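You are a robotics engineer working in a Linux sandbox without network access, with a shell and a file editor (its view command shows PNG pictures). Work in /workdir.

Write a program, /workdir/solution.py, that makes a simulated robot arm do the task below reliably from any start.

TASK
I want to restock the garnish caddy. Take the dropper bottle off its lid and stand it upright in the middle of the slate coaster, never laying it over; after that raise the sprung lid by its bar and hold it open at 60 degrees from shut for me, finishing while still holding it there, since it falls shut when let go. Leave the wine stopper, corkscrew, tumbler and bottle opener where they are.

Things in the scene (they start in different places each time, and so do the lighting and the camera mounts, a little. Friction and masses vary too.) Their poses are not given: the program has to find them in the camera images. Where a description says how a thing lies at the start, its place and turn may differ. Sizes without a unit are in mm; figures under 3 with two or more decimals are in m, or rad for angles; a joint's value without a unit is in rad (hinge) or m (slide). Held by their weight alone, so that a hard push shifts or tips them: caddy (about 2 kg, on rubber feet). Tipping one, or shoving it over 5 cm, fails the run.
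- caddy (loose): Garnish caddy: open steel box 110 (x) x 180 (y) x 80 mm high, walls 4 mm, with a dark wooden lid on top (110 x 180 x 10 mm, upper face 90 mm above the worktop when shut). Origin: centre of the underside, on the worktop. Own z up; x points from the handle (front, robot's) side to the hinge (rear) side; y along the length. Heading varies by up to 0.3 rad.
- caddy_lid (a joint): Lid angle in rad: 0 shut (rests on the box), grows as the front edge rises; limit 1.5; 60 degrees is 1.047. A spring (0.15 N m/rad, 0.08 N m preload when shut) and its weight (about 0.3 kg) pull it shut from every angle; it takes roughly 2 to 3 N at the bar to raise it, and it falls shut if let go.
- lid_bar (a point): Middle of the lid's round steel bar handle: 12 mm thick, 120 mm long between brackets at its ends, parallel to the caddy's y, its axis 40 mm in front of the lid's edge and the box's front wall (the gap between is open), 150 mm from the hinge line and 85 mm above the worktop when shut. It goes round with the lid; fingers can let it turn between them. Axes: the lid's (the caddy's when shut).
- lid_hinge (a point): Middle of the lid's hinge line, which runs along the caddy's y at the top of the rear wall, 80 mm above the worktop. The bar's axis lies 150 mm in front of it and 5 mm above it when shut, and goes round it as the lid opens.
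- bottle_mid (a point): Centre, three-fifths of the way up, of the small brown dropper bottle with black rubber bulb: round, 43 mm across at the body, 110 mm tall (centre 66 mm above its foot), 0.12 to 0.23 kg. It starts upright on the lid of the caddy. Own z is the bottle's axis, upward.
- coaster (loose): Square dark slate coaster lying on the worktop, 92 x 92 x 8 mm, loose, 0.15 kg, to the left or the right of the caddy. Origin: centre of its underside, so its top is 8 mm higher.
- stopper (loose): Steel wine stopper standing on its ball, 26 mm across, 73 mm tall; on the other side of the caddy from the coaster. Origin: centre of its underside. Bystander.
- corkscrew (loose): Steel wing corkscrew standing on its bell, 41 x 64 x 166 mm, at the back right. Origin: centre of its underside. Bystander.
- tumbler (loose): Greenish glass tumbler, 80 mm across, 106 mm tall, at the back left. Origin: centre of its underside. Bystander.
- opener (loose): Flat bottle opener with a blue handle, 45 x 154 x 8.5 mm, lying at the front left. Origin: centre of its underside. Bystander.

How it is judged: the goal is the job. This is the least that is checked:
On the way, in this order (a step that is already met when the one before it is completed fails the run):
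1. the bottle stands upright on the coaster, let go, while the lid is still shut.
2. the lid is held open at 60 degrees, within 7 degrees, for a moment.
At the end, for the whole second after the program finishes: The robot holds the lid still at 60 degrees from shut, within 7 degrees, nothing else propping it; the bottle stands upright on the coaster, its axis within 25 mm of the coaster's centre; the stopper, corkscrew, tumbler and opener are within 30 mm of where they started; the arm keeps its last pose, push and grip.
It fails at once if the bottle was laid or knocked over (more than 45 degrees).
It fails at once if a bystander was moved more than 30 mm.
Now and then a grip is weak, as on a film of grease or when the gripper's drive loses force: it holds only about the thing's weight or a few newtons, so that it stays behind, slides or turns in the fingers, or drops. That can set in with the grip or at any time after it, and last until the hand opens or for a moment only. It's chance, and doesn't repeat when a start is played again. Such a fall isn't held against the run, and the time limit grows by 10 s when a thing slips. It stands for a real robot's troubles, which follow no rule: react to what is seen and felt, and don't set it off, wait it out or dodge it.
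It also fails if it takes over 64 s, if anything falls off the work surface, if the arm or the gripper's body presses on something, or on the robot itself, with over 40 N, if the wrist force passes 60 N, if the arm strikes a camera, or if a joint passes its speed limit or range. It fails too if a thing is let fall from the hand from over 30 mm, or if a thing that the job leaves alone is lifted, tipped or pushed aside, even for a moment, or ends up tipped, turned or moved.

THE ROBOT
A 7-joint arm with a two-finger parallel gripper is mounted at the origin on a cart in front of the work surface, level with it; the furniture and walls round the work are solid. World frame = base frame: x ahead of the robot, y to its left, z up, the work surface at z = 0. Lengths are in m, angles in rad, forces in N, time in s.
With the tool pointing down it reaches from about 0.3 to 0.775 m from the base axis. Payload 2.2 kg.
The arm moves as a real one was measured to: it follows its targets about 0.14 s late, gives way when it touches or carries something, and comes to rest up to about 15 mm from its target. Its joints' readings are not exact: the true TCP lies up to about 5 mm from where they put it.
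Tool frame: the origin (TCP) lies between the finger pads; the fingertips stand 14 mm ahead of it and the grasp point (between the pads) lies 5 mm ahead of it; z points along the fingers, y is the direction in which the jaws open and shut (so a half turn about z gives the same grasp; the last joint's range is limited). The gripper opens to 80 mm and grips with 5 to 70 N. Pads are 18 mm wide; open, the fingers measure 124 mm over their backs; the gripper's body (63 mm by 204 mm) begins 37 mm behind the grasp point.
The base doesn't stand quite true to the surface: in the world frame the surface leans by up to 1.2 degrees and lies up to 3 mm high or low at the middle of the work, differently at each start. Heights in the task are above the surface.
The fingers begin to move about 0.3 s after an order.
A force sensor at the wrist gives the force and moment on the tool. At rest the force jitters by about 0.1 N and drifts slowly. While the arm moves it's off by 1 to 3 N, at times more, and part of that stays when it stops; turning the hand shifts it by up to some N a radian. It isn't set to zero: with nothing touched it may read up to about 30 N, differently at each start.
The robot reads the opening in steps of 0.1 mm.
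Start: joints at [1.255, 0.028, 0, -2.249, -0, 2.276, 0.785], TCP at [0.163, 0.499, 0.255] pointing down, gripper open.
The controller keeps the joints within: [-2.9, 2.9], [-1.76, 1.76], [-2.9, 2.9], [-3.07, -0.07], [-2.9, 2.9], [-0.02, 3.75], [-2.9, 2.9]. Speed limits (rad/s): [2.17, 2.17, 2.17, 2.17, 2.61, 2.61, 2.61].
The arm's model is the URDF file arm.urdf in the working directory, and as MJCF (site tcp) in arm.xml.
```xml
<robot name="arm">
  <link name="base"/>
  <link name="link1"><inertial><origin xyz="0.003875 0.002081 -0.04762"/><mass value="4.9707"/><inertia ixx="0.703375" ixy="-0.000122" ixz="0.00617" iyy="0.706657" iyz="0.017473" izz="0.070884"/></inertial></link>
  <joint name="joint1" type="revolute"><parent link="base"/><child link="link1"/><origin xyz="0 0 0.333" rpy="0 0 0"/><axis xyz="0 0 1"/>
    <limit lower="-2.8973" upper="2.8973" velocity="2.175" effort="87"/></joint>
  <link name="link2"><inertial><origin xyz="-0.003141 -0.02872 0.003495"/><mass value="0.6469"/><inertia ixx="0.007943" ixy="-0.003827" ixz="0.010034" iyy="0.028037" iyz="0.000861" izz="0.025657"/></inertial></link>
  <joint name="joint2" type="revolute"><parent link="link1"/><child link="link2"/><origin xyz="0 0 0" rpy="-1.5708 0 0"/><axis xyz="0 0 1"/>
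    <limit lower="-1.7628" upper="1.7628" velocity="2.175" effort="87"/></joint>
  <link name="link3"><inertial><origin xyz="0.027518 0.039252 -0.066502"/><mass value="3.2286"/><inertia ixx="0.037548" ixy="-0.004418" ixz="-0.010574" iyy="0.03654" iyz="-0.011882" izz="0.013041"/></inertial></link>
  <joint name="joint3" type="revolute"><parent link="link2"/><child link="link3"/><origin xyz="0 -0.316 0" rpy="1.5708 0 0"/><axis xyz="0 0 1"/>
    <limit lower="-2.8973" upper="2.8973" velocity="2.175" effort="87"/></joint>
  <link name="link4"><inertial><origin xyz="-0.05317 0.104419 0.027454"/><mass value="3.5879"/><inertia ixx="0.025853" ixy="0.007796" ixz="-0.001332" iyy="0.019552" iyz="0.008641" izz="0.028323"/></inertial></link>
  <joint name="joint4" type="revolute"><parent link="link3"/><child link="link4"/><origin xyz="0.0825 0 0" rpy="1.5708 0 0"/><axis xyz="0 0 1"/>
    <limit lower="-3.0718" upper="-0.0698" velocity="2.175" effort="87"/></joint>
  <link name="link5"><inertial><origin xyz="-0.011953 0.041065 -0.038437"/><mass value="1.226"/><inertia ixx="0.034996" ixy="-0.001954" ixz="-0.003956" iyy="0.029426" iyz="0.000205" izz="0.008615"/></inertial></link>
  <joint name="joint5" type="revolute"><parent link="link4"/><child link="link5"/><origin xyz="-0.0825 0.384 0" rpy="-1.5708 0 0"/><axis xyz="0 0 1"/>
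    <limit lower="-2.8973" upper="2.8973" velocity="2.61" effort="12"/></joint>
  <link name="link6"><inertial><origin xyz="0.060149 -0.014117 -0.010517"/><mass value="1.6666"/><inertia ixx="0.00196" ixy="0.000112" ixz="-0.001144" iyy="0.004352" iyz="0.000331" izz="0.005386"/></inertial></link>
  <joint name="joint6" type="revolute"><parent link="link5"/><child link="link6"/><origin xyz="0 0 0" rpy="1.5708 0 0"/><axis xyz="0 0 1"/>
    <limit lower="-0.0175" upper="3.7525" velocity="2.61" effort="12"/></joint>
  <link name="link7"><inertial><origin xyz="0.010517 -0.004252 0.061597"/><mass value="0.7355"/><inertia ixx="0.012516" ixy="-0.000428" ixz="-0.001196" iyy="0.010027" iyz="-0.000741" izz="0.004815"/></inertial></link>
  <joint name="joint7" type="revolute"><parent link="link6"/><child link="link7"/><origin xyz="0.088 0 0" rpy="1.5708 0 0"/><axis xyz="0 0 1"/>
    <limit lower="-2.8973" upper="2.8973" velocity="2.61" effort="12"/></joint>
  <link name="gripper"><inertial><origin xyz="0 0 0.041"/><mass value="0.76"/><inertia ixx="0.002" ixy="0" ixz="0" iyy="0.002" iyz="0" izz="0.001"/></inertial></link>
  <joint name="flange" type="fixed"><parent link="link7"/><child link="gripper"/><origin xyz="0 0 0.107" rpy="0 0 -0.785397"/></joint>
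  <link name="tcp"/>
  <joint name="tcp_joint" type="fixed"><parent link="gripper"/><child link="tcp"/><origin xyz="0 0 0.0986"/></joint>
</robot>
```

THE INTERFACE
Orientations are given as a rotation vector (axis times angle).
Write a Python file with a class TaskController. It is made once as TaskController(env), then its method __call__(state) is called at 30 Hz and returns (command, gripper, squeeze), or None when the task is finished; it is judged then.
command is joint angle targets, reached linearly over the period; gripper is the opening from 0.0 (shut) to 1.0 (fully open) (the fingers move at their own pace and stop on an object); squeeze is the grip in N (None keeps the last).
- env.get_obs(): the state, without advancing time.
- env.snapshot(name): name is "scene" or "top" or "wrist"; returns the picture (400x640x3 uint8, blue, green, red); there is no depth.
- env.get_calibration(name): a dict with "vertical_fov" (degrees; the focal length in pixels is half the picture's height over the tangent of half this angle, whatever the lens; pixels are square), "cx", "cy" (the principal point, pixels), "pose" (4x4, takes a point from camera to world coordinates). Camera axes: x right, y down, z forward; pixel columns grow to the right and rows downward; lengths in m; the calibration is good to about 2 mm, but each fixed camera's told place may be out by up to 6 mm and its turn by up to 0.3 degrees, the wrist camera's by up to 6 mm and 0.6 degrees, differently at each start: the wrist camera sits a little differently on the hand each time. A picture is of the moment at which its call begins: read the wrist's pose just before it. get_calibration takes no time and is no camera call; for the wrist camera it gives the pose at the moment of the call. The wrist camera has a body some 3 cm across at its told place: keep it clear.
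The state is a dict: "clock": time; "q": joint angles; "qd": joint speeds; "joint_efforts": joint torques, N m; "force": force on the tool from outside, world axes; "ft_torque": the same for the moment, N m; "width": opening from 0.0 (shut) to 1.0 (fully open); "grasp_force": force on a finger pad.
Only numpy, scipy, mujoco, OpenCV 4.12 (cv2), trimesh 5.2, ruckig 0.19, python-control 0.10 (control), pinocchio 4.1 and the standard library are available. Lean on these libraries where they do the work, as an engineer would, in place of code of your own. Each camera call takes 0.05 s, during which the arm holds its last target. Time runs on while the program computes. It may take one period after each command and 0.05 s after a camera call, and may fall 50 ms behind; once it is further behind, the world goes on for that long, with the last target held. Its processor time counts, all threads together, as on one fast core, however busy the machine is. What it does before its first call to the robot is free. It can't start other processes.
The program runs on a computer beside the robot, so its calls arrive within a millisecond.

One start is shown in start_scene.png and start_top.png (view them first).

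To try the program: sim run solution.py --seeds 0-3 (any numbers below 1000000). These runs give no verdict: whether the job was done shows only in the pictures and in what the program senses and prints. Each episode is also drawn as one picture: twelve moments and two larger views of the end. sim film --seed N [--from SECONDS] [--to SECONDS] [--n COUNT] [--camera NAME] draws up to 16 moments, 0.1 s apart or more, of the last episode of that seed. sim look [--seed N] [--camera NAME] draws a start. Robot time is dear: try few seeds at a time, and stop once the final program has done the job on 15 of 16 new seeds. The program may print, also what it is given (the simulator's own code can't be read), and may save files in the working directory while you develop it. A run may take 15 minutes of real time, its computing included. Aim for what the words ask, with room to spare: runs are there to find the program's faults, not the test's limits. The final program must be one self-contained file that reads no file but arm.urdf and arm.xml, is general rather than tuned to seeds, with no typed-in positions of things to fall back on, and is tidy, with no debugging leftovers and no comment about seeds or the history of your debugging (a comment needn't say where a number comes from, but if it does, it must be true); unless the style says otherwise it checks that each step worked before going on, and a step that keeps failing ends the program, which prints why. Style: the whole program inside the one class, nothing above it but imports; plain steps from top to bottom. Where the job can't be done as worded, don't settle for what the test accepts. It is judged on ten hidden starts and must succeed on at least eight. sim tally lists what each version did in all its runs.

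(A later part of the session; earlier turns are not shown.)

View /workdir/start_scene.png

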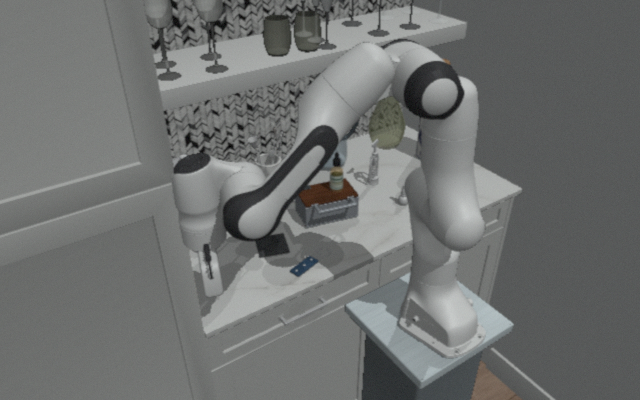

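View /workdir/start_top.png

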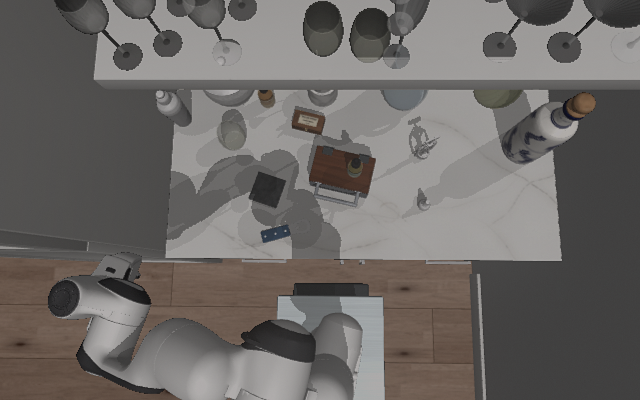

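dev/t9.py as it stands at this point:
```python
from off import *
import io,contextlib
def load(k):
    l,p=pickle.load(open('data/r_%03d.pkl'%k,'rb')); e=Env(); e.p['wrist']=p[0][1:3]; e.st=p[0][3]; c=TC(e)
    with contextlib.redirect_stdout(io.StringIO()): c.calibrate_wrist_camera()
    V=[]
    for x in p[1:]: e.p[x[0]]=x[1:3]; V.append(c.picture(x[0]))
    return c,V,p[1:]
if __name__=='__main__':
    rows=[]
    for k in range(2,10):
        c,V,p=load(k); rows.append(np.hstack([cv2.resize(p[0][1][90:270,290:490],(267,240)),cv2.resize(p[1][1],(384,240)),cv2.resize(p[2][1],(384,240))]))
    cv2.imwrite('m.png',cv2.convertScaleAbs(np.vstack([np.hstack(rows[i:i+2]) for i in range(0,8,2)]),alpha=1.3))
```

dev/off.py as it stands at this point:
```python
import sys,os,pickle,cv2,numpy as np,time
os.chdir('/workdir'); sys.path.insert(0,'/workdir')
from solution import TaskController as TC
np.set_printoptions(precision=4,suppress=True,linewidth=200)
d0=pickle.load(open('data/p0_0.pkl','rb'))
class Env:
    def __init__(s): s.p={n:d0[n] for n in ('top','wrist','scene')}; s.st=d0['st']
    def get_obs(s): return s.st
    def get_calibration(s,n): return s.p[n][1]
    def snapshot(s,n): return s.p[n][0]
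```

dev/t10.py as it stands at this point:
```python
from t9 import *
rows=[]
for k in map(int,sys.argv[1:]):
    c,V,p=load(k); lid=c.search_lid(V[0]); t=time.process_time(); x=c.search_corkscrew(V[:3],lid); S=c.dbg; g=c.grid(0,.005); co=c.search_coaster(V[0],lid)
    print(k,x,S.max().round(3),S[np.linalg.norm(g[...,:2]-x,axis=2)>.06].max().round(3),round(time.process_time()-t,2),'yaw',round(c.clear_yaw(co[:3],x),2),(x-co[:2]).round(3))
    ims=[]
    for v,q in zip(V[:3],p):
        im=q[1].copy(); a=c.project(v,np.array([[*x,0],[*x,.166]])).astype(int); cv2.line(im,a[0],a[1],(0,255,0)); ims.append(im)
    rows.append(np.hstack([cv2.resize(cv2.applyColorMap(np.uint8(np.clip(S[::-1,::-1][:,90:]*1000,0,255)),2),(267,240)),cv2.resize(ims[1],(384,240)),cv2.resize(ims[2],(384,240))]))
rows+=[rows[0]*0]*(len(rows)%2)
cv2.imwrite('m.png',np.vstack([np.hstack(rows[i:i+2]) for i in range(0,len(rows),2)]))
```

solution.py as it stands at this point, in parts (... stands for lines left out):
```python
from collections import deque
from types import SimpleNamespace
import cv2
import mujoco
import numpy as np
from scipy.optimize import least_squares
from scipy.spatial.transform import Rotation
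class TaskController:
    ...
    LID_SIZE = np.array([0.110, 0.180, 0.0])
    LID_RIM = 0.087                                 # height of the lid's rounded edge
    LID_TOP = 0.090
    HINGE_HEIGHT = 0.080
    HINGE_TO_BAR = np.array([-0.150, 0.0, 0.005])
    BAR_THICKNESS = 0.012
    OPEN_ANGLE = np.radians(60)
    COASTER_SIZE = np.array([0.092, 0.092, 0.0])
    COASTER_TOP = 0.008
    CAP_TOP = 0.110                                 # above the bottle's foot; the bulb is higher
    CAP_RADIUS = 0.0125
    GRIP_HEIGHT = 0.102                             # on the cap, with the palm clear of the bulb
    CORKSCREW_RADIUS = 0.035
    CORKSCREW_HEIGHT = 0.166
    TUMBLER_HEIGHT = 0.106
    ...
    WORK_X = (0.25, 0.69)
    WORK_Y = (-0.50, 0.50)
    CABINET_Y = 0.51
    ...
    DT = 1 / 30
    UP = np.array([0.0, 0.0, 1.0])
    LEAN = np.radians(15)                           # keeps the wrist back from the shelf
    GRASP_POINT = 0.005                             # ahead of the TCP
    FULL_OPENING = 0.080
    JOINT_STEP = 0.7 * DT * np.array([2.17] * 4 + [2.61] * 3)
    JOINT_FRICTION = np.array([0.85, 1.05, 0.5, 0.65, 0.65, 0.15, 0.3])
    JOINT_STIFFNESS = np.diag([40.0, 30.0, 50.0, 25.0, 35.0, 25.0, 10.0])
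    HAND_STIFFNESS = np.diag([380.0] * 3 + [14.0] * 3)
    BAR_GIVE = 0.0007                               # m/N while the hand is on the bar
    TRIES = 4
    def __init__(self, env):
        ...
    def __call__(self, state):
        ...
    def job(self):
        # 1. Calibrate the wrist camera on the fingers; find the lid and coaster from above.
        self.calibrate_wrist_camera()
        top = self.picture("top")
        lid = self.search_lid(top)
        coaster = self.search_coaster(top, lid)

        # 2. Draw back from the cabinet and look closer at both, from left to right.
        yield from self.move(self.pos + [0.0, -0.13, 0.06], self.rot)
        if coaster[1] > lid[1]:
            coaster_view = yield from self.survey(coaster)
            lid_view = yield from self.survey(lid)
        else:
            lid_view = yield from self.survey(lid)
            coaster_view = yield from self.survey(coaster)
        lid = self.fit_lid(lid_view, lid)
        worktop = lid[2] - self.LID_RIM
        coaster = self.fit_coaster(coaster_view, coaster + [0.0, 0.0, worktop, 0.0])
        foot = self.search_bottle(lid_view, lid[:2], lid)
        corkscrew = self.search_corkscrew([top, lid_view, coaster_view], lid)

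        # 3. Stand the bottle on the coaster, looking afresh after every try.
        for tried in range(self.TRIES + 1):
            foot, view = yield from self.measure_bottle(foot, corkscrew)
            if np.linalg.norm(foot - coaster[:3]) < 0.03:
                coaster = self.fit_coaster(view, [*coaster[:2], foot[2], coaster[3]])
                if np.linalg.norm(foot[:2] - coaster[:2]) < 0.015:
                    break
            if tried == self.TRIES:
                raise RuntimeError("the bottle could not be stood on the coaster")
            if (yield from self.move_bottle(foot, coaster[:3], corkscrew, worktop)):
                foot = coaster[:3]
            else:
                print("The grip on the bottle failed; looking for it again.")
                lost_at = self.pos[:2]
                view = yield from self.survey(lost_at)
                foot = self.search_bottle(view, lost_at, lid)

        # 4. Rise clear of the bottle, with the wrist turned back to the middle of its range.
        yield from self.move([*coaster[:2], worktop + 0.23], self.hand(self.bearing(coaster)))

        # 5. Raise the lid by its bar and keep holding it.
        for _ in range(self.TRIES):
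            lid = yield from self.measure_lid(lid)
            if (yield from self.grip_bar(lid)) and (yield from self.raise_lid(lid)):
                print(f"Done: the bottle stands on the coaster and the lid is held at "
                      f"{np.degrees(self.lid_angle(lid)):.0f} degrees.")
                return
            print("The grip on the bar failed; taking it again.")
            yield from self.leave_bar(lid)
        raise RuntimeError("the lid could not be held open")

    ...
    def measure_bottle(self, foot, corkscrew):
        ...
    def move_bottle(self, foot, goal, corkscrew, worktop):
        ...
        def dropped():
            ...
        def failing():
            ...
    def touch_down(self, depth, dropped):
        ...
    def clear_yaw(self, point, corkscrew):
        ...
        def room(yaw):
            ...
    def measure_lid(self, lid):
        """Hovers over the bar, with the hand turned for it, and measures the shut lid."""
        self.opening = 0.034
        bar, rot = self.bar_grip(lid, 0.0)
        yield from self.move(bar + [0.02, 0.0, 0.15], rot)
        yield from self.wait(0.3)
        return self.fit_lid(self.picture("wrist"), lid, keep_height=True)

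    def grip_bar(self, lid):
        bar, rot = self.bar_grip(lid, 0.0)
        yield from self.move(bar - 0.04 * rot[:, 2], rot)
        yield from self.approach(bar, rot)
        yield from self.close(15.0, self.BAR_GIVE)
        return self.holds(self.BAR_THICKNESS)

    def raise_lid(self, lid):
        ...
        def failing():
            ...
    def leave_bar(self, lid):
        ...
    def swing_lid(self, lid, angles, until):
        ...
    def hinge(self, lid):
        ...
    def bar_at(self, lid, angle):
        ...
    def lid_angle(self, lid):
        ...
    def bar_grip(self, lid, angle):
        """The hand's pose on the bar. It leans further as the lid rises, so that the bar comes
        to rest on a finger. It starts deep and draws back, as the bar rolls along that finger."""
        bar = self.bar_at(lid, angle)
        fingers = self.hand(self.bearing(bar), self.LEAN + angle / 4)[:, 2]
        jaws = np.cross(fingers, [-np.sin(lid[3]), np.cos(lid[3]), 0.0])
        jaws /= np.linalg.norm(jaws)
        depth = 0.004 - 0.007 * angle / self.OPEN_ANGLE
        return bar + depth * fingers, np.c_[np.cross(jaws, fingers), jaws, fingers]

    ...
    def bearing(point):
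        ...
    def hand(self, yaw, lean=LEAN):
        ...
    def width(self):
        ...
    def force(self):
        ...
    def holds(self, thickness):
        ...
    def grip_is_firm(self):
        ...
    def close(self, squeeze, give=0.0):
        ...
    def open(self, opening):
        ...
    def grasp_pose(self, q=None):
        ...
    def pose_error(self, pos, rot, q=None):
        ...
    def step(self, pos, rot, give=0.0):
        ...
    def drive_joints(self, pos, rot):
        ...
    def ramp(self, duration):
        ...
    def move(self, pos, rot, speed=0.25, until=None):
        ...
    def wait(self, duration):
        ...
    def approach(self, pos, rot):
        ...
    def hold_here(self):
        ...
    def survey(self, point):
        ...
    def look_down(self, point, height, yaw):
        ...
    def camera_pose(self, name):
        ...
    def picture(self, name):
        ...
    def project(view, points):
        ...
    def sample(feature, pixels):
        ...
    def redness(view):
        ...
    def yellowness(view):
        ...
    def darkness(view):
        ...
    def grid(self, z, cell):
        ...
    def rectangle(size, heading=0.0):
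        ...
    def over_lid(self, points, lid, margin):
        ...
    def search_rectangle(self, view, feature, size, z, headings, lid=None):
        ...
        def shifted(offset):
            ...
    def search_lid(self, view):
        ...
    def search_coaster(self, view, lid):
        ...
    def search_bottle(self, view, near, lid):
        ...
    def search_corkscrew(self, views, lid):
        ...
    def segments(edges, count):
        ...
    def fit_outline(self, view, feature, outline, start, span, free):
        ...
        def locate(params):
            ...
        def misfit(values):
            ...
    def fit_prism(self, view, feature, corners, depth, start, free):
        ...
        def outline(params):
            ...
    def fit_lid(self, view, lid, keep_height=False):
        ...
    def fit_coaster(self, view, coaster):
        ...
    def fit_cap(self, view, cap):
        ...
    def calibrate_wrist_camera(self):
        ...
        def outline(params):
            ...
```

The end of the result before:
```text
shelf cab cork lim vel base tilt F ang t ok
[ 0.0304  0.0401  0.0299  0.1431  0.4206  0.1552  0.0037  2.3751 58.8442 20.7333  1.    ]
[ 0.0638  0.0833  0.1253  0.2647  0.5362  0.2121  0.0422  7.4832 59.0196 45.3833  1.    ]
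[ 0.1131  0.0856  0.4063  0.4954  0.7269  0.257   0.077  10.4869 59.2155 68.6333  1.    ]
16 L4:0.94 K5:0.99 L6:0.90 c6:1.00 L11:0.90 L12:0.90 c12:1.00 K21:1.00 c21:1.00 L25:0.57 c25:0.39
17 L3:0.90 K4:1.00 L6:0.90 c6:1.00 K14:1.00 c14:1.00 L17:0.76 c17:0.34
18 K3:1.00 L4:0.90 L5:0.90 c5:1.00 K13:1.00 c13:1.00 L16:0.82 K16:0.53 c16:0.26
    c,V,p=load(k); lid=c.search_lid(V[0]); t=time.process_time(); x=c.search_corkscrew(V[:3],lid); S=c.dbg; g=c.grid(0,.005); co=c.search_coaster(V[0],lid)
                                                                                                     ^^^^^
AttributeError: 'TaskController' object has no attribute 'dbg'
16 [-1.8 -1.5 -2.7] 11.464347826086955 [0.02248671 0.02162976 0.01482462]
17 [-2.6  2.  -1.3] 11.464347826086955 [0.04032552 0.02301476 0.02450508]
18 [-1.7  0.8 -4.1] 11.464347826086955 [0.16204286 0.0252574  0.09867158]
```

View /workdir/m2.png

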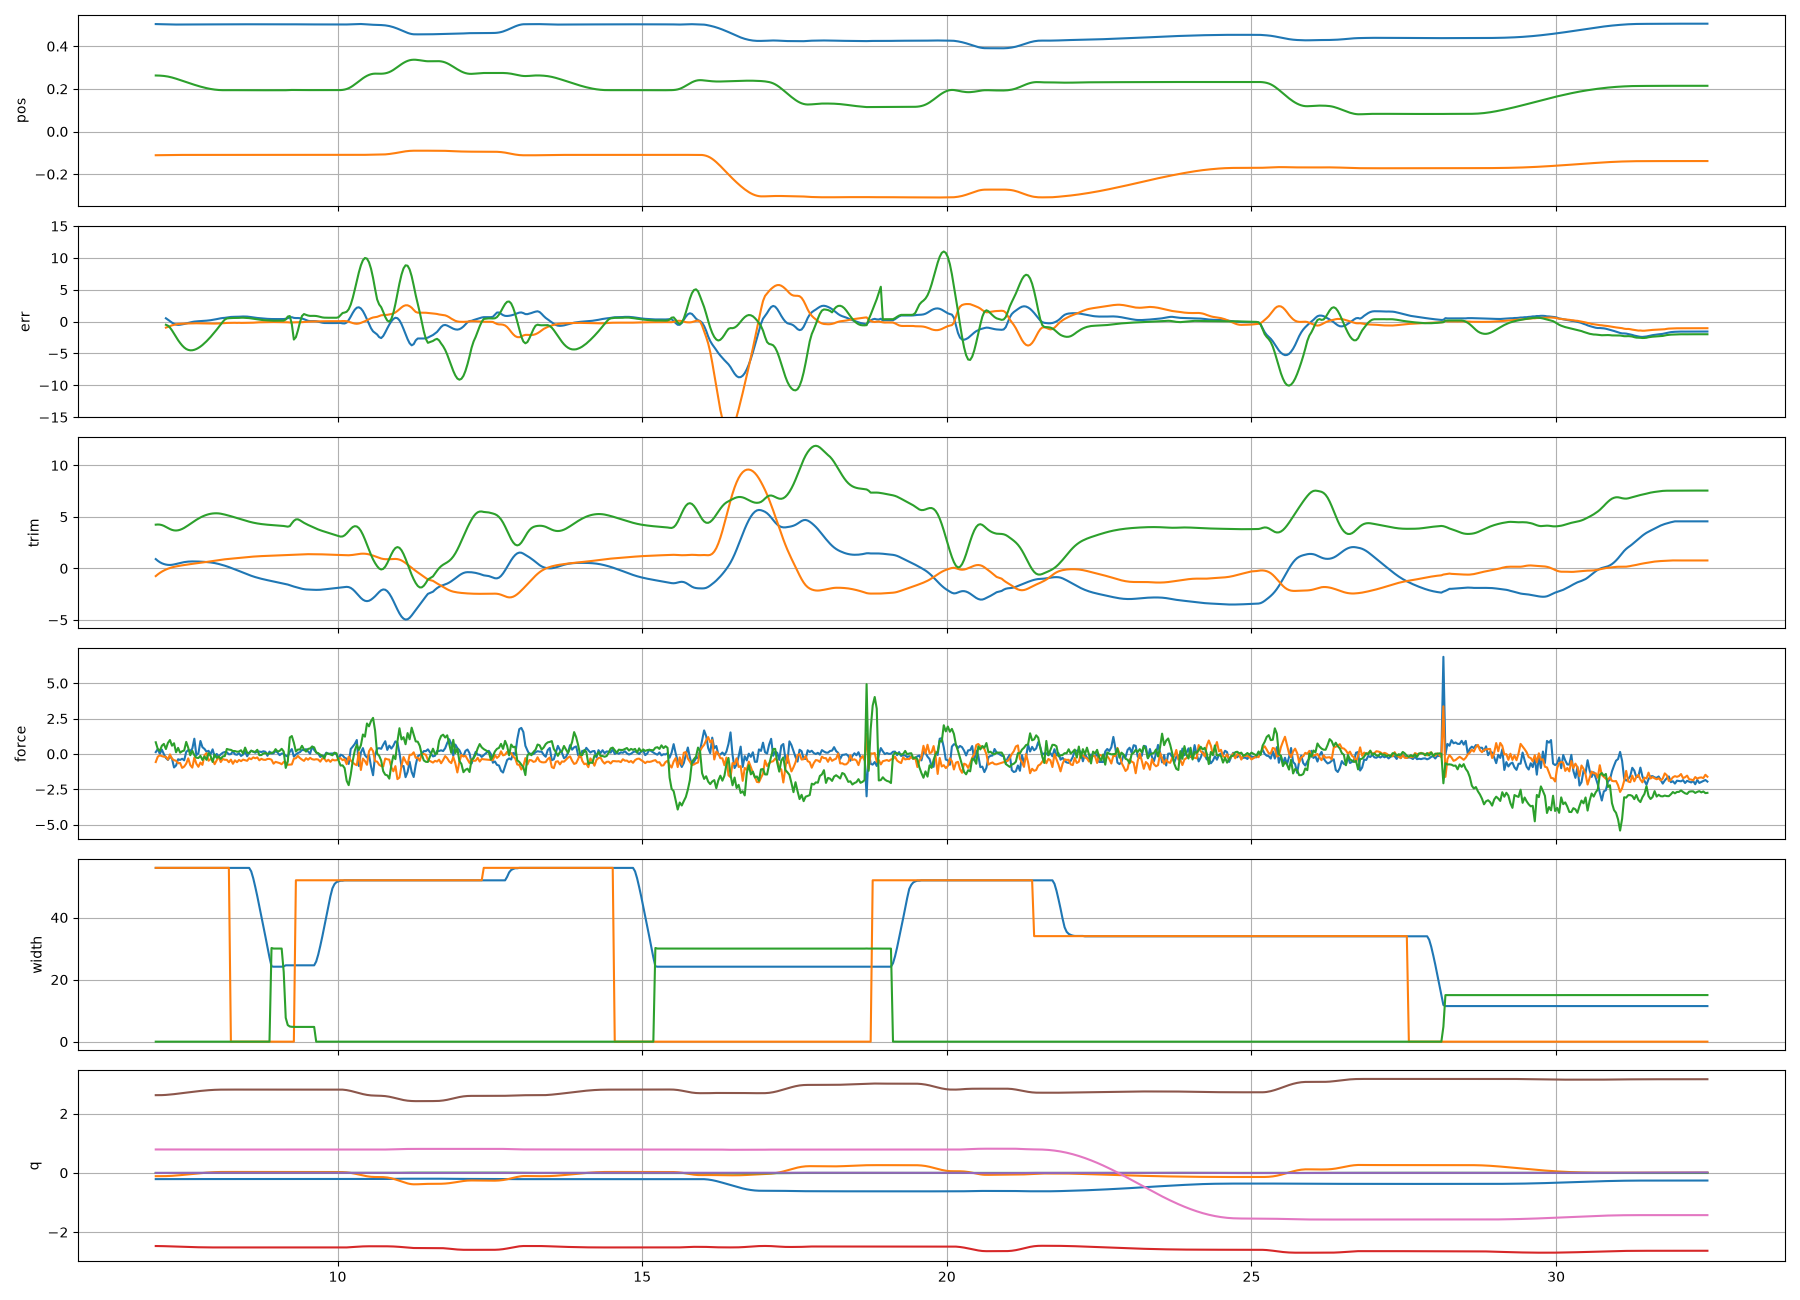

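```bash
cd /workdir; python3 - <<'E'
s=open('solution.py').read()
def rep(a,b):
    global s
    assert s.count(a)==1,(a,s.count(a)); s=s.replace(a,b)
rep('''        bar, rot = self.bar_grip(lid, 0.0)
        yield from self.move(bar + [0.02, 0.0, 0.15], rot)
''','''        yield from self.move(self.bar_at(lid, 0.0) + [0.02, 0.0, 0.15], self.hand(lid[3] + np.pi / 2, 0.0))
''')
rep('''        # 4. Rise clear of the bottle, with the wrist turned back to the middle of its range.
        yield from self.move([*coaster[:2], worktop + 0.23], self.hand(self.bearing(coaster)))
''','''        # 4. Rise clear of the bottle, turning the hand to within half a turn of its pose on the bar.
        yield from self.move([*coaster[:2], worktop + 0.23], self.hand(max(self.bearing(coaster), -0.4)))
''')
rep("0.004 - 0.007 * angle","0.004 - 0.006 * angle")
open('solution.py','w').write(s)
s=open('dev/t10.py').read().replace("from t9 import *","import off\nsrc=open('/workdir/solution.py').read().replace('        return grid.reshape(-1, 3)[score.argmax(), :2]','        self.dbg=score\\n        return grid.reshape(-1, 3)[score.argmax(), :2]');ns={};exec(src,ns);off.TC=ns['TaskController']\nfrom t9 import *")
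open('dev/t10.py','w').write(s)
E
cd dev; OMP_NUM_THREADS=1 python3 kin.py 2>&1 | head -4; python3 t10.py 14 15 16 17 18; sed -n '260,$p' ../solution.py
```

View /workdir/m.png

```text
shelf cab cork lim vel base tilt F ang t ok
[ 0.0304  0.04    0.0299  0.1446  0.5252  0.1552  0.0037  2.1457 58.8528 20.8     1.    ]
[ 0.0638  0.0833  0.1253  0.2666  0.5782  0.2122  0.0422  6.4509 59.0242 45.1833  1.    ]
[ 0.1131  0.0856  0.4063  0.4964  0.7357  0.257   0.077   9.202  59.2633 68.6     1.    ]
14 [ 0.585 -0.32 ] 0.164 0.092 0.07 yaw 0.54 [ 0.113 -0.606]
15 [ 0.585 -0.285] 0.224 0.151 0.06 yaw 0.15 [0.089 0.089]
16 [ 0.61 -0.27] 0.179 0.058 0.06 yaw -0.61 [0.174 0.035]
17 [ 0.59 -0.31] 0.145 0.063 0.06 yaw -0.74 [ 0.031 -0.113]
18 [ 0.59  -0.305] 0.198 0.119 0.06 yaw 0.46 [ 0.211 -0.492]
        return self.hinge(lid) + Rotation.from_euler("ZY", [lid[3], angle]).apply(self.HINGE_TO_BAR)

    def lid_angle(self, lid):
        """The lid's angle, given that its bar is between the fingers."""
        arm = Rotation.from_euler("z", -lid[3]).apply(self.grasp_pose()[0] - self.hinge(lid))
        return np.arctan2(arm[2], -arm[0]) - np.arctan2(self.HINGE_TO_BAR[2], -self.HINGE_TO_BAR[0])

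    def bar_grip(self, lid, angle):
        """The hand's pose on the bar. It leans further as the lid rises, so that the bar comes
        to rest on a finger. It starts deep and draws back, as the bar rolls along that finger."""
        bar = self.bar_at(lid, angle)
        fingers = self.hand(self.bearing(bar), self.LEAN + angle / 4)[:, 2]
        jaws = np.cross(fingers, [-np.sin(lid[3]), np.cos(lid[3]), 0.0])
        jaws /= np.linalg.norm(jaws)
        depth = 0.004 - 0.006 * angle / self.OPEN_ANGLE
        return bar + depth * fingers, np.c_[np.cross(jaws, fingers), jaws, fingers]

    # ------------------------------------------------------------------ the hand

    @staticmethod
    def bearing(point):
        return np.arctan2(point[1], point[0])

    def hand(self, yaw, lean=LEAN):
        """Fingers down and leaning towards yaw, with the camera on that side."""
        return Rotation.from_euler("ZYX", [yaw, -lean, np.pi]).as_matrix()

    def width(self):
        return self.state["width"] * self.FULL_OPENING

    def force(self):
        return np.mean(self.forces, axis=0)

    def holds(self, thickness):
        return abs(self.width() - thickness) < 0.004

    def grip_is_firm(self):
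        return self.state["grasp_force"] > 0.5 * self.squeeze

    def close(self, squeeze, give=0.0):
        """Closes the fingers until they have stopped."""
        self.opening, self.squeeze = 0.0, squeeze
        widths = deque(maxlen=5)
        for tick in range(round(2.0 / self.DT)):
            yield from self.step(self.pos, self.rot, give)
            widths.append(self.width())
            if tick * self.DT > 0.55 and np.ptp(widths) < 0.0003:
                return

    def open(self, opening):
        self.opening = opening
        for _ in range(round(2.0 / self.DT)):
            yield from self.step(self.pos, self.rot)
            if self.width() > opening - 0.003:
                return
        raise RuntimeError("the fingers do not open")

    # ------------------------------------------------------------------- the arm

    def grasp_pose(self, q=None):
        self.data.qpos[:] = self.state["q"] if q is None else q
        mujoco.mj_kinematics(self.model, self.data)
        rot = self.data.site_xmat[0].reshape(3, 3).copy()
        return self.data.site_xpos[0] + self.GRASP_POINT * rot[:, 2], rot

    def pose_error(self, pos, rot, q=None):
        now_pos, now_rot = self.grasp_pose(q)
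        return np.r_[pos - now_pos, Rotation.from_matrix(rot @ now_rot.T).as_rotvec()]

    def step(self, pos, rot, give=0.0):
        """One period towards a pose, with PI feedback on the pose asked for a moment ago.

        The hand yields to force from outside like a spring, by `give` metres a newton.
        """
        error = self.pose_error(*self.recent[0])
        yielded = np.r_[give * (self.force() - self.no_load), 0.0, 0.0, 0.0]
        limit = np.repeat([0.025, 0.08], 3)
        self.trim = np.clip(self.trim + 3.0 * self.DT * (error + yielded), -limit, limit)
        fix = self.trim + 0.5 * error
        self.pos, self.rot = np.array(pos, float), rot
        self.recent.append((self.pos, rot))
        self.drive_joints(self.pos + fix[:3], Rotation.from_rotvec(fix[3:]).as_matrix() @ rot)
        yield

    def drive_joints(self, pos, rot):
        """Inverse kinematics that keeps the arm near its upright plane (joints 3 and 5 small),
        plus a lead on the targets for the joints' lag and friction."""
        q, jac = self.q.copy(), np.zeros((6, 7))
        weight, posture = np.repeat([8.0, 1.0], 3), 0.08 * np.eye(7)[[2, 4]]
        for _ in range(2):
            error = self.pose_error(pos, rot, q)
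            mujoco.mj_comPos(self.model, self.data)
            mujoco.mj_jacSite(self.model, self.data, jac[:3], jac[3:], 0)
            q += np.linalg.lstsq(np.r_[weight[:, None] * jac, posture], np.r_[weight * error, -posture @ q])[0]
        low, high = self.model.jnt_range.T
        change = np.clip(q, low + 0.08, high - 0.08) - self.q
        change /= max(1.0, np.max(np.abs(change) / self.JOINT_STEP))
        self.q = self.q + change
        self.sliding = np.clip(self.sliding + change / 0.002, -1, 1)
        stiffness = self.JOINT_STIFFNESS + jac.T @ self.HAND_STIFFNESS @ jac
        lead = 0.08 * change / self.DT + np.linalg.solve(stiffness, self.JOINT_FRICTION * self.sliding)
        self.command = self.command + np.clip(self.q + lead - self.command, -self.JOINT_STEP, self.JOINT_STEP)

    def ramp(self, duration):
        count = int(np.ceil(duration / self.DT))
        return (1 - np.cos(np.pi * np.arange(1, count + 1) / count)) / 2

    def move(self, pos, rot, speed=0.25, until=None):
        """A straight move; returns True if `until` cut it short."""
        start_pos, start_rot = self.pos, self.rot
        travel = np.array(pos) - start_pos
        turn = Rotation.from_matrix(rot @ start_rot.T).as_rotvec()
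        distance = np.linalg.norm(travel)
        duration = max(distance / speed, np.sqrt(5 * distance), np.linalg.norm(turn) / 0.8, self.DT)
        for share in self.ramp(duration):
            if until and until():
                return True
            yield from self.step(start_pos + share * travel,
                                 Rotation.from_rotvec(share * turn).as_matrix() @ start_rot)
        return False

    def wait(self, duration):
        for _ in range(round(duration / self.DT)):
            yield from self.step(self.pos, self.rot)

    def approach(self, pos, rot):
        """The last, slow stretch to a grip: stops at a bump, then settles on the spot."""
        yield from self.wait(0.2)
        free = self.force()
        if (yield from self.move(pos, rot, 0.06, until=lambda: np.linalg.norm(self.force() - free) > 8.0)):
            self.hold_here()
        steady = 0
        for _ in range(round(1.5 / self.DT)):
            yield from self.step(self.pos, rot)
            steady = steady + 1 if np.linalg.norm(self.pose_error(self.pos, rot)[:3]) < 0.0015 else 0
            if steady > 5:
                break
        self.no_load = self.force()

    def hold_here(self):
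        """Makes the place the hand has reached the place it is meant to be."""
        self.pos = self.grasp_pose()[0]
        self.recent.extend([(self.pos, self.rot)] * self.recent.maxlen)

    def survey(self, point):
        """A wide picture from high above a point, or as near as the shelf and cabinet allow."""
        spot = np.r_[np.clip(point[:2], (0.44, -0.29), (0.52, 0.29)), 0.0]
        return (yield from self.look_down(spot, 0.43, self.bearing(spot)))

    def look_down(self, point, height, yaw):
        """Brings the wrist camera to a height above a point and takes a picture."""
        lean = np.interp(np.hypot(*point[:2]), [0.40, 0.46], [0.0, self.LEAN])   # no room for it close in
        rot = self.hand(yaw, lean)
        now_pos, now_rot = self.grasp_pose()
        lens = now_rot.T @ (self.camera_pose("wrist")[:3, 3] - now_pos)
        yield from self.move(point + height * self.UP - rot @ lens, rot)
        yield from self.wait(0.3)
        return self.picture("wrist")

    # ------------------------------------------------------------------ pictures

    def camera_pose(self, name):
        pose = np.array(self.env.get_calibration(name)["pose"])
        return pose @ self.mount_fix if name == "wrist" else pose

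    def picture(self, name):
        """A picture, scaled so that its bright parts are white, and the camera that took it."""
        calibration, pose = self.env.get_calibration(name), self.camera_pose(name)
        image = self.env.snapshot(name).astype(np.float32)
        sample = image[::8, ::8].reshape(-1, 3)
        level = sample.min(axis=1)
        image /= np.median(sample[level >= np.percentile(level, 75)], axis=0)
        focal = image.shape[0] / 2 / np.tan(np.radians(calibration["vertical_fov"]) / 2)
        return SimpleNamespace(image=image, focal=focal, eye=pose[:3, 3], axes=pose[:3, :3],
                               centre=np.array([calibration["cx"], calibration["cy"]]))

    @staticmethod
    def project(view, points):
        local = (points - view.eye) @ view.axes
        return view.centre + view.focal * local[..., :2] / local[..., 2:]

    @staticmethod
    def sample(feature, pixels):
        return cv2.remap(feature, pixels.astype(np.float32), None, cv2.INTER_LINEAR,
                         borderMode=cv2.BORDER_REPLICATE)

    @staticmethod
    def redness(view):
        blue, green, red = cv2.split(view.image)
        return (red - green) / (red + green + blue + 0.15)

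    @staticmethod
    def yellowness(view):
        blue, green, red = cv2.split(view.image)
        return np.minimum(green - blue, 2 * green - blue - red) / (red + green + blue + 0.15)

    @staticmethod
    def darkness(view):
        blue, green, red = cv2.split(view.image)
        return -np.log(np.maximum(np.maximum(blue, green), red) + 0.05)

    # ------------------------------------------------------------ finding things

    def grid(self, z, cell):
        """Points on a level grid over the worktop."""
        x, y = np.meshgrid(np.arange(*self.WORK_X, cell), np.arange(*self.WORK_Y, cell), indexing="ij")
        return np.dstack([x, y, np.full_like(x, z)])

    @staticmethod
    def rectangle(size, heading=0.0):
        """Corners, anticlockwise from above, about the middle."""
        corners = np.array([[1, 1, 0], [-1, 1, 0], [-1, -1, 0], [1, -1, 0]]) * size / 2
        return Rotation.from_euler("z", heading).apply(corners)

    def over_lid(self, points, lid, margin):
        local = (points - lid[:3]) @ Rotation.from_euler("z", lid[3]).as_matrix()
        return np.all(np.abs(local[..., :2]) < self.LID_SIZE[:2] / 2 + margin, axis=-1)

    def search_rectangle(self, view, feature, size, z, headings, lid=None):
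        """Where the feature falls off all round a level rectangle, and the share that does."""
        cell, border, contrast = 0.003, 45, 0.25
        grid = self.grid(z, cell)
        padded = np.pad(self.sample(feature, self.project(view, grid)), border, mode="edge")
        allowed = True if lid is None else ~self.over_lid(grid, lid, 0.03)

        def shifted(offset):
            row, col = np.round(offset[:2] / cell).astype(int) + border
            return padded[row:row + grid.shape[0], col:col + grid.shape[1]]

        found, best = None, 0.0
        for heading in headings:
            corners = self.rectangle(size, heading)
            score = 0.0
            for a, b in zip(corners, np.roll(corners, -1, axis=0)):
                out = 0.005 * (a + b) / np.linalg.norm(a + b)
                for point in np.linspace(a, b, 10)[1:-1]:
                    score += np.clip(shifted(point - out) - shifted(point + out), -contrast, contrast)
            score = score * allowed / (32 * contrast)
            if score.max() > best:
                found, best = np.r_[grid.reshape(-1, 3)[score.argmax()], heading], score.max()
        return found, best

    def search_lid(self, view):
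        lid, share = self.search_rectangle(view, 4 * self.redness(view), self.LID_SIZE, self.LID_RIM,
                                           np.arange(-0.7, 0.71, 0.05))
        if share < 0.45:
            raise RuntimeError("the caddy's lid is not in the top picture")
        return lid

    def search_coaster(self, view, lid):
        coaster, share = self.search_rectangle(view, self.darkness(view), self.COASTER_SIZE, self.COASTER_TOP,
                                               np.arange(0, np.pi / 2, 0.1), lid)
        if share < 0.6:
            raise RuntimeError("the coaster is not in the top picture")
        return coaster

    def search_bottle(self, view, near, lid):
        """Roughly where the bottle's foot is, on the lid or off it, by its yellow contents."""
        yellow = np.clip(self.yellowness(view), 0.0, 0.1)
        for support in (self.LID_TOP, 0.0):
            z = lid[2] - self.LID_RIM + support
            grid = self.grid(z + 0.05, 0.003)
            score = cv2.GaussianBlur(self.sample(yellow, self.project(view, grid)), None, 6)
            score *= np.linalg.norm(grid[..., :2] - near, axis=2) < 0.13
            foot = np.r_[grid.reshape(-1, 3)[score.argmax(), :2], z]
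            if self.over_lid(foot, lid, 0.01):
                break
        if score.max() < 0.005:
            raise RuntimeError("the bottle is not in the wrist picture")
        return foot

    def search_corkscrew(self, views, lid):
        """Where, to the right of the caddy, an upright line shows fine detail in every view."""
        grid = self.grid(lid[2] - self.LID_RIM, 0.005)
        scores = []
        for view in views:
            dark, kernel = self.darkness(view), np.ones((5, 5), np.uint8)
            detail = cv2.morphologyEx(dark, cv2.MORPH_CLOSE, kernel) - cv2.morphologyEx(dark, cv2.MORPH_OPEN, kernel)
            detail = cv2.GaussianBlur(np.minimum(detail, 0.3), None, 0.008 * view.focal / view.eye[2])
            pixels = [self.project(view, grid + z * self.UP) for z in np.linspace(0.02, 0.13, 8)]
            inside = np.all((pixels[0] >= 0) & (pixels[0] < dark.shape[::-1]), axis=2)
            scores.append(np.where(inside, np.mean([self.sample(detail, p) for p in pixels], axis=0), np.inf))
        seen_twice = np.isfinite(scores).sum(axis=0) >= 2
        right = (grid[..., 1] < lid[1] - 0.08) & (grid[..., 1] > self.WORK_Y[0] + 0.04)
        on_caddy = self.over_lid(grid, lid, 0.02)
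        on_caddy |= np.linalg.norm((grid - self.bar_at(lid, 0.0))[..., :2], axis=2) < 0.09
        score = np.where(seen_twice & right & ~on_caddy, np.min(scores, axis=0), 0.0)
        return grid.reshape(-1, 3)[score.argmax(), :2]

    # ---------------------------------------------------------- measuring things

    @staticmethod
    def segments(edges, count):
        """Cuts straight edges into short segments, leaving out their ends."""
        points = np.linspace(edges[:, 0], edges[:, 1], count + 3, axis=1)[:, 1:-1]
        return np.stack([points[:, :-1], points[:, 1:]], axis=2).reshape(-1, 2, 3)

    def fit_outline(self, view, feature, outline, start, span, free):
        """Fits outline(params), segments running anticlockwise round a thing, to where the
        feature falls off. The params are x, y, z and a turn: `span` is how far to search in
        x, y and z, `free` lists those to refine. Returns them and the share that fits."""
        def locate(params):
            ends = self.project(view, outline(params))
            run = ends[:, 1] - ends[:, 0]
            return ends.mean(axis=1), run[:, ::-1] * [-1, 1] / np.linalg.norm(run, axis=1, keepdims=True)

        def misfit(values):
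            params[free] = values
            return np.sum((locate(params)[0] - edge) * normal, axis=1)

        params = np.array(start, float)
        ticks = (np.arange(-half, half + 1e-6, 0.0015) for half in span)
        shifts = np.stack(np.meshgrid(*ticks), axis=-1).reshape(-1, 1, 3)
        pixels, normal = self.project(view, outline(params).mean(axis=1) + shifts), locate(params)[1]
        drop = self.sample(feature, pixels - 3 * normal) - self.sample(feature, pixels + 3 * normal)
        params[:3] += shifts[np.clip(drop, -0.3, 0.3).sum(axis=1).argmax(), 0]

        for reach in (7, 4, 3):
            middle, normal = locate(params)
            offsets = np.arange(-reach - 1, reach + 1.1, 0.25)
            profile = self.sample(feature, middle[:, None] + normal[:, None] * offsets[:, None])
            profile = cv2.GaussianBlur(profile, (9, 1), 2)
            drop = profile[:, 1:-7] - profile[:, 7:-1]
            edge = middle + normal * offsets[4 + drop.argmax(axis=1), None]
            fit = least_squares(misfit, params[free], loss="cauchy", f_scale=reach / 5, x_scale="jac", max_nfev=15)
            params[free] = fit.x
        return params, np.mean((np.abs(fit.fun) < 2.0) & (drop.max(axis=1) > 0.1))

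    def fit_prism(self, view, feature, corners, depth, start, free):
        """Fits the silhouette of an upright prism; start is its top's middle and its heading."""
        def outline(params):
            turned = Rotation.from_euler("z", params[3]).apply(corners)
            edges = np.stack([turned, np.roll(turned, -1, axis=0)], axis=1)
            out = edges.mean(axis=1)
            facing = np.sum((view.eye - params[:3] - out) * out, axis=1) > 0
            edges[facing, :, 2] -= depth
            return params[:3] + self.segments(edges, 80 // len(corners))

        return self.fit_outline(view, feature, outline, start, (0.027, 0.027, 0.0), free)

    def fit_lid(self, view, lid, keep_height=False):
        corners, free = self.rectangle(self.LID_SIZE), [0, 1, 3] if keep_height else [0, 1, 2, 3]
        lid, share = self.fit_prism(view, 4 * self.redness(view), corners, 0.002, lid, free)
        if share < 0.4:
            raise RuntimeError("the shut lid is not seen where it should be")
        return lid

    def fit_coaster(self, view, coaster):
        corners = self.rectangle(self.COASTER_SIZE)
        coaster, share = self.fit_prism(view, self.darkness(view), corners, self.COASTER_TOP, coaster, [0, 1, 3])
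        if share < 0.35:
            raise RuntimeError("the coaster is not seen where it should be")
        return coaster

    def fit_cap(self, view, cap):
        """Fits the black cap, seen from above against the bottle; its size gives its height."""
        turn = np.linspace(0, 2 * np.pi, 40, endpoint=False)
        rim = self.CAP_RADIUS * np.c_[np.cos(turn), np.sin(turn), 0 * turn]
        blackness = self.darkness(view) - 3 * (self.redness(view) + self.yellowness(view))
        cap, share = self.fit_prism(view, blackness, rim, 0.020, np.r_[cap, 0.0], [0, 1, 2])
        return cap[:3], share

    def calibrate_wrist_camera(self):
        """Corrects the camera's place on the hand from the outline of the black finger pads."""
        view = self.picture("wrist")
        pos, rot = self.grasp_pose()
        # The edges of a pad that the camera sees: tool axes, in mm from the middle of its face.
        edges = 1e-3 * np.array([[[8.7, 0, 2], [8.7, 9, 2]], [[8.7, 9, 2], [8.7, 9, -12]],
                                 [[8.7, 7.8, -12], [-8.7, 7.8, -12]], [[-8.7, 7.8, -12], [-8.7, 0, -12]]])
        right = self.segments(edges + [0, self.width() / 2, 0], 8)[:, ::-1]
        pads = pos - view.eye + np.concatenate([right, right[:, ::-1] * [1, -1, 1]]) @ rot.T

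        def outline(params):
            roll = Rotation.from_rotvec(params[3] * view.axes[:, 2]).as_matrix()
            return view.eye + (pads + params[:3]) @ roll.T

        seen, share = self.fit_outline(view, self.darkness(view), outline, np.zeros(4), [0.009] * 3, [0, 1, 2, 3])
        if share < 0.7:
            raise RuntimeError("the wrist camera does not see the fingers where they should be")
        self.mount_fix[:3, :3] = Rotation.from_euler("z", -seen[3]).as_matrix()
        self.mount_fix[:3, 3] = -seen[:3] @ view.axes
```

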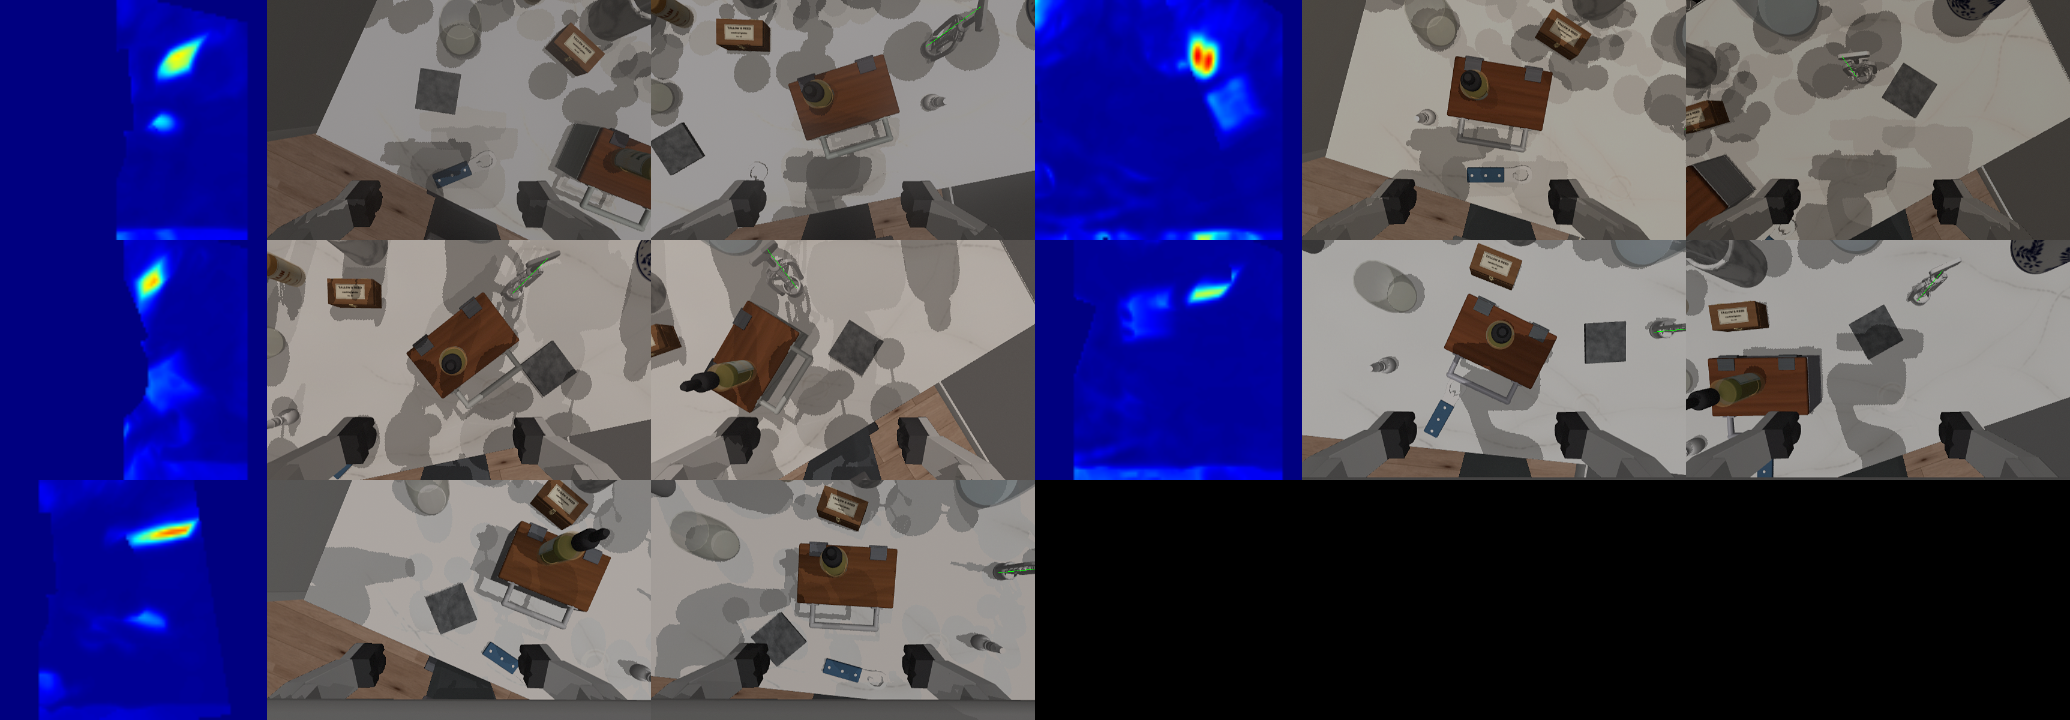

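```bash
cd /workdir; python3 - <<'E'
s=open('solution.py').read()
def rep(a,b):
    global s
    assert s.count(a)==1,(a,s.count(a)); s=s.replace(a,b)
rep('''        right = (grid[..., 1] < lid[1] - 0.08) & (grid[..., 1] > self.WORK_Y[0] + 0.04)
''','''        x, y = grid[..., 0], grid[..., 1]
        right = (x > self.WORK_X[0] + 0.06) & (y > self.WORK_Y[0] + 0.04) & (y < lid[1] - 0.08)
''')
rep("in mm from the middle of its face","in mm from the grasp point, jaws shut")
open('solution.py','w').write(s)
E
sim run solution.py --seeds 1000-1007
```

```text
seed 1000: ran (1.35 s)
  peaks (forces smoothed over 0.04 s; joint_speed as a share of its limit): {'wrist_N': 0.02, 'joint_speed': 0.0}
  printed:
    Stopped: the wrist camera does not see the fingers where they should be.
seed 1001: ran (27.42 s)
  peaks (forces smoothed over 0.04 s; joint_speed as a share of its limit): {'wrist_N': 6.02, 'joint_speed': 0.66}
  printed:
    Done: the bottle stands on the coaster and the lid is held at 59 degrees.
seed 1002: ran (27.28 s)
  peaks (forces smoothed over 0.04 s; joint_speed as a share of its limit): {'wrist_N': 4.41, 'joint_speed': 0.55}
  printed:
    Done: the bottle stands on the coaster and the lid is held at 59 degrees.
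seed 1003: ran (27.88 s)
  peaks (forces smoothed over 0.04 s; joint_speed as a share of its limit): {'wrist_N': 4.5, 'joint_speed': 0.54}
  printed:
    Done: the bottle stands on the coaster and the lid is held at 59 degrees.
seed 1004: ran (25.12 s)
  peaks (forces smoothed over 0.04 s; joint_speed as a share of its limit): {'wrist_N': 5.89, 'joint_speed': 0.64}
  printed:
    Done: the bottle stands on the coaster and the lid is held at 59 degrees.
seed 1005: ran (28.95 s)
  peaks (forces smoothed over 0.04 s; joint_speed as a share of its limit): {'wrist_N': 5.54, 'joint_speed': 0.55}
  printed:
    Done: the bottle stands on the coaster and the lid is held at 59 degrees.
seed 1006: ran (23.92 s)
  peaks (forces smoothed over 0.04 s; joint_speed as a share of its limit): {'wrist_N': 5.17, 'joint_speed': 0.66}
  printed:
    Done: the bottle stands on the coaster and the lid is held at 59 degrees.
seed 1007: ran (24.55 s, 0.1 s of it while the program computed)
  peaks (forces smoothed over 0.04 s; joint_speed as a share of its limit): {'wrist_N': 5.2, 'joint_speed': 0.61}
  printed:
    Done: the bottle stands on the coaster and the lid is held at 59 degrees.
seed 1001 drawn, picture: /workdir/pics/film_29_1001.png
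seed 1002 drawn, picture: /workdir/pics/film_29_1002.png
seed 1003 drawn, picture: /workdir/pics/film_29_1003.png
seed 1004 drawn, picture: /workdir/pics/film_29_1004.png
seed 1005 drawn, picture: /workdir/pics/film_29_1005.png
seed 1006 drawn, picture: /workdir/pics/film_29_1006.png
seed 1007 drawn, picture: /workdir/pics/film_29_1007.png
8 run
```

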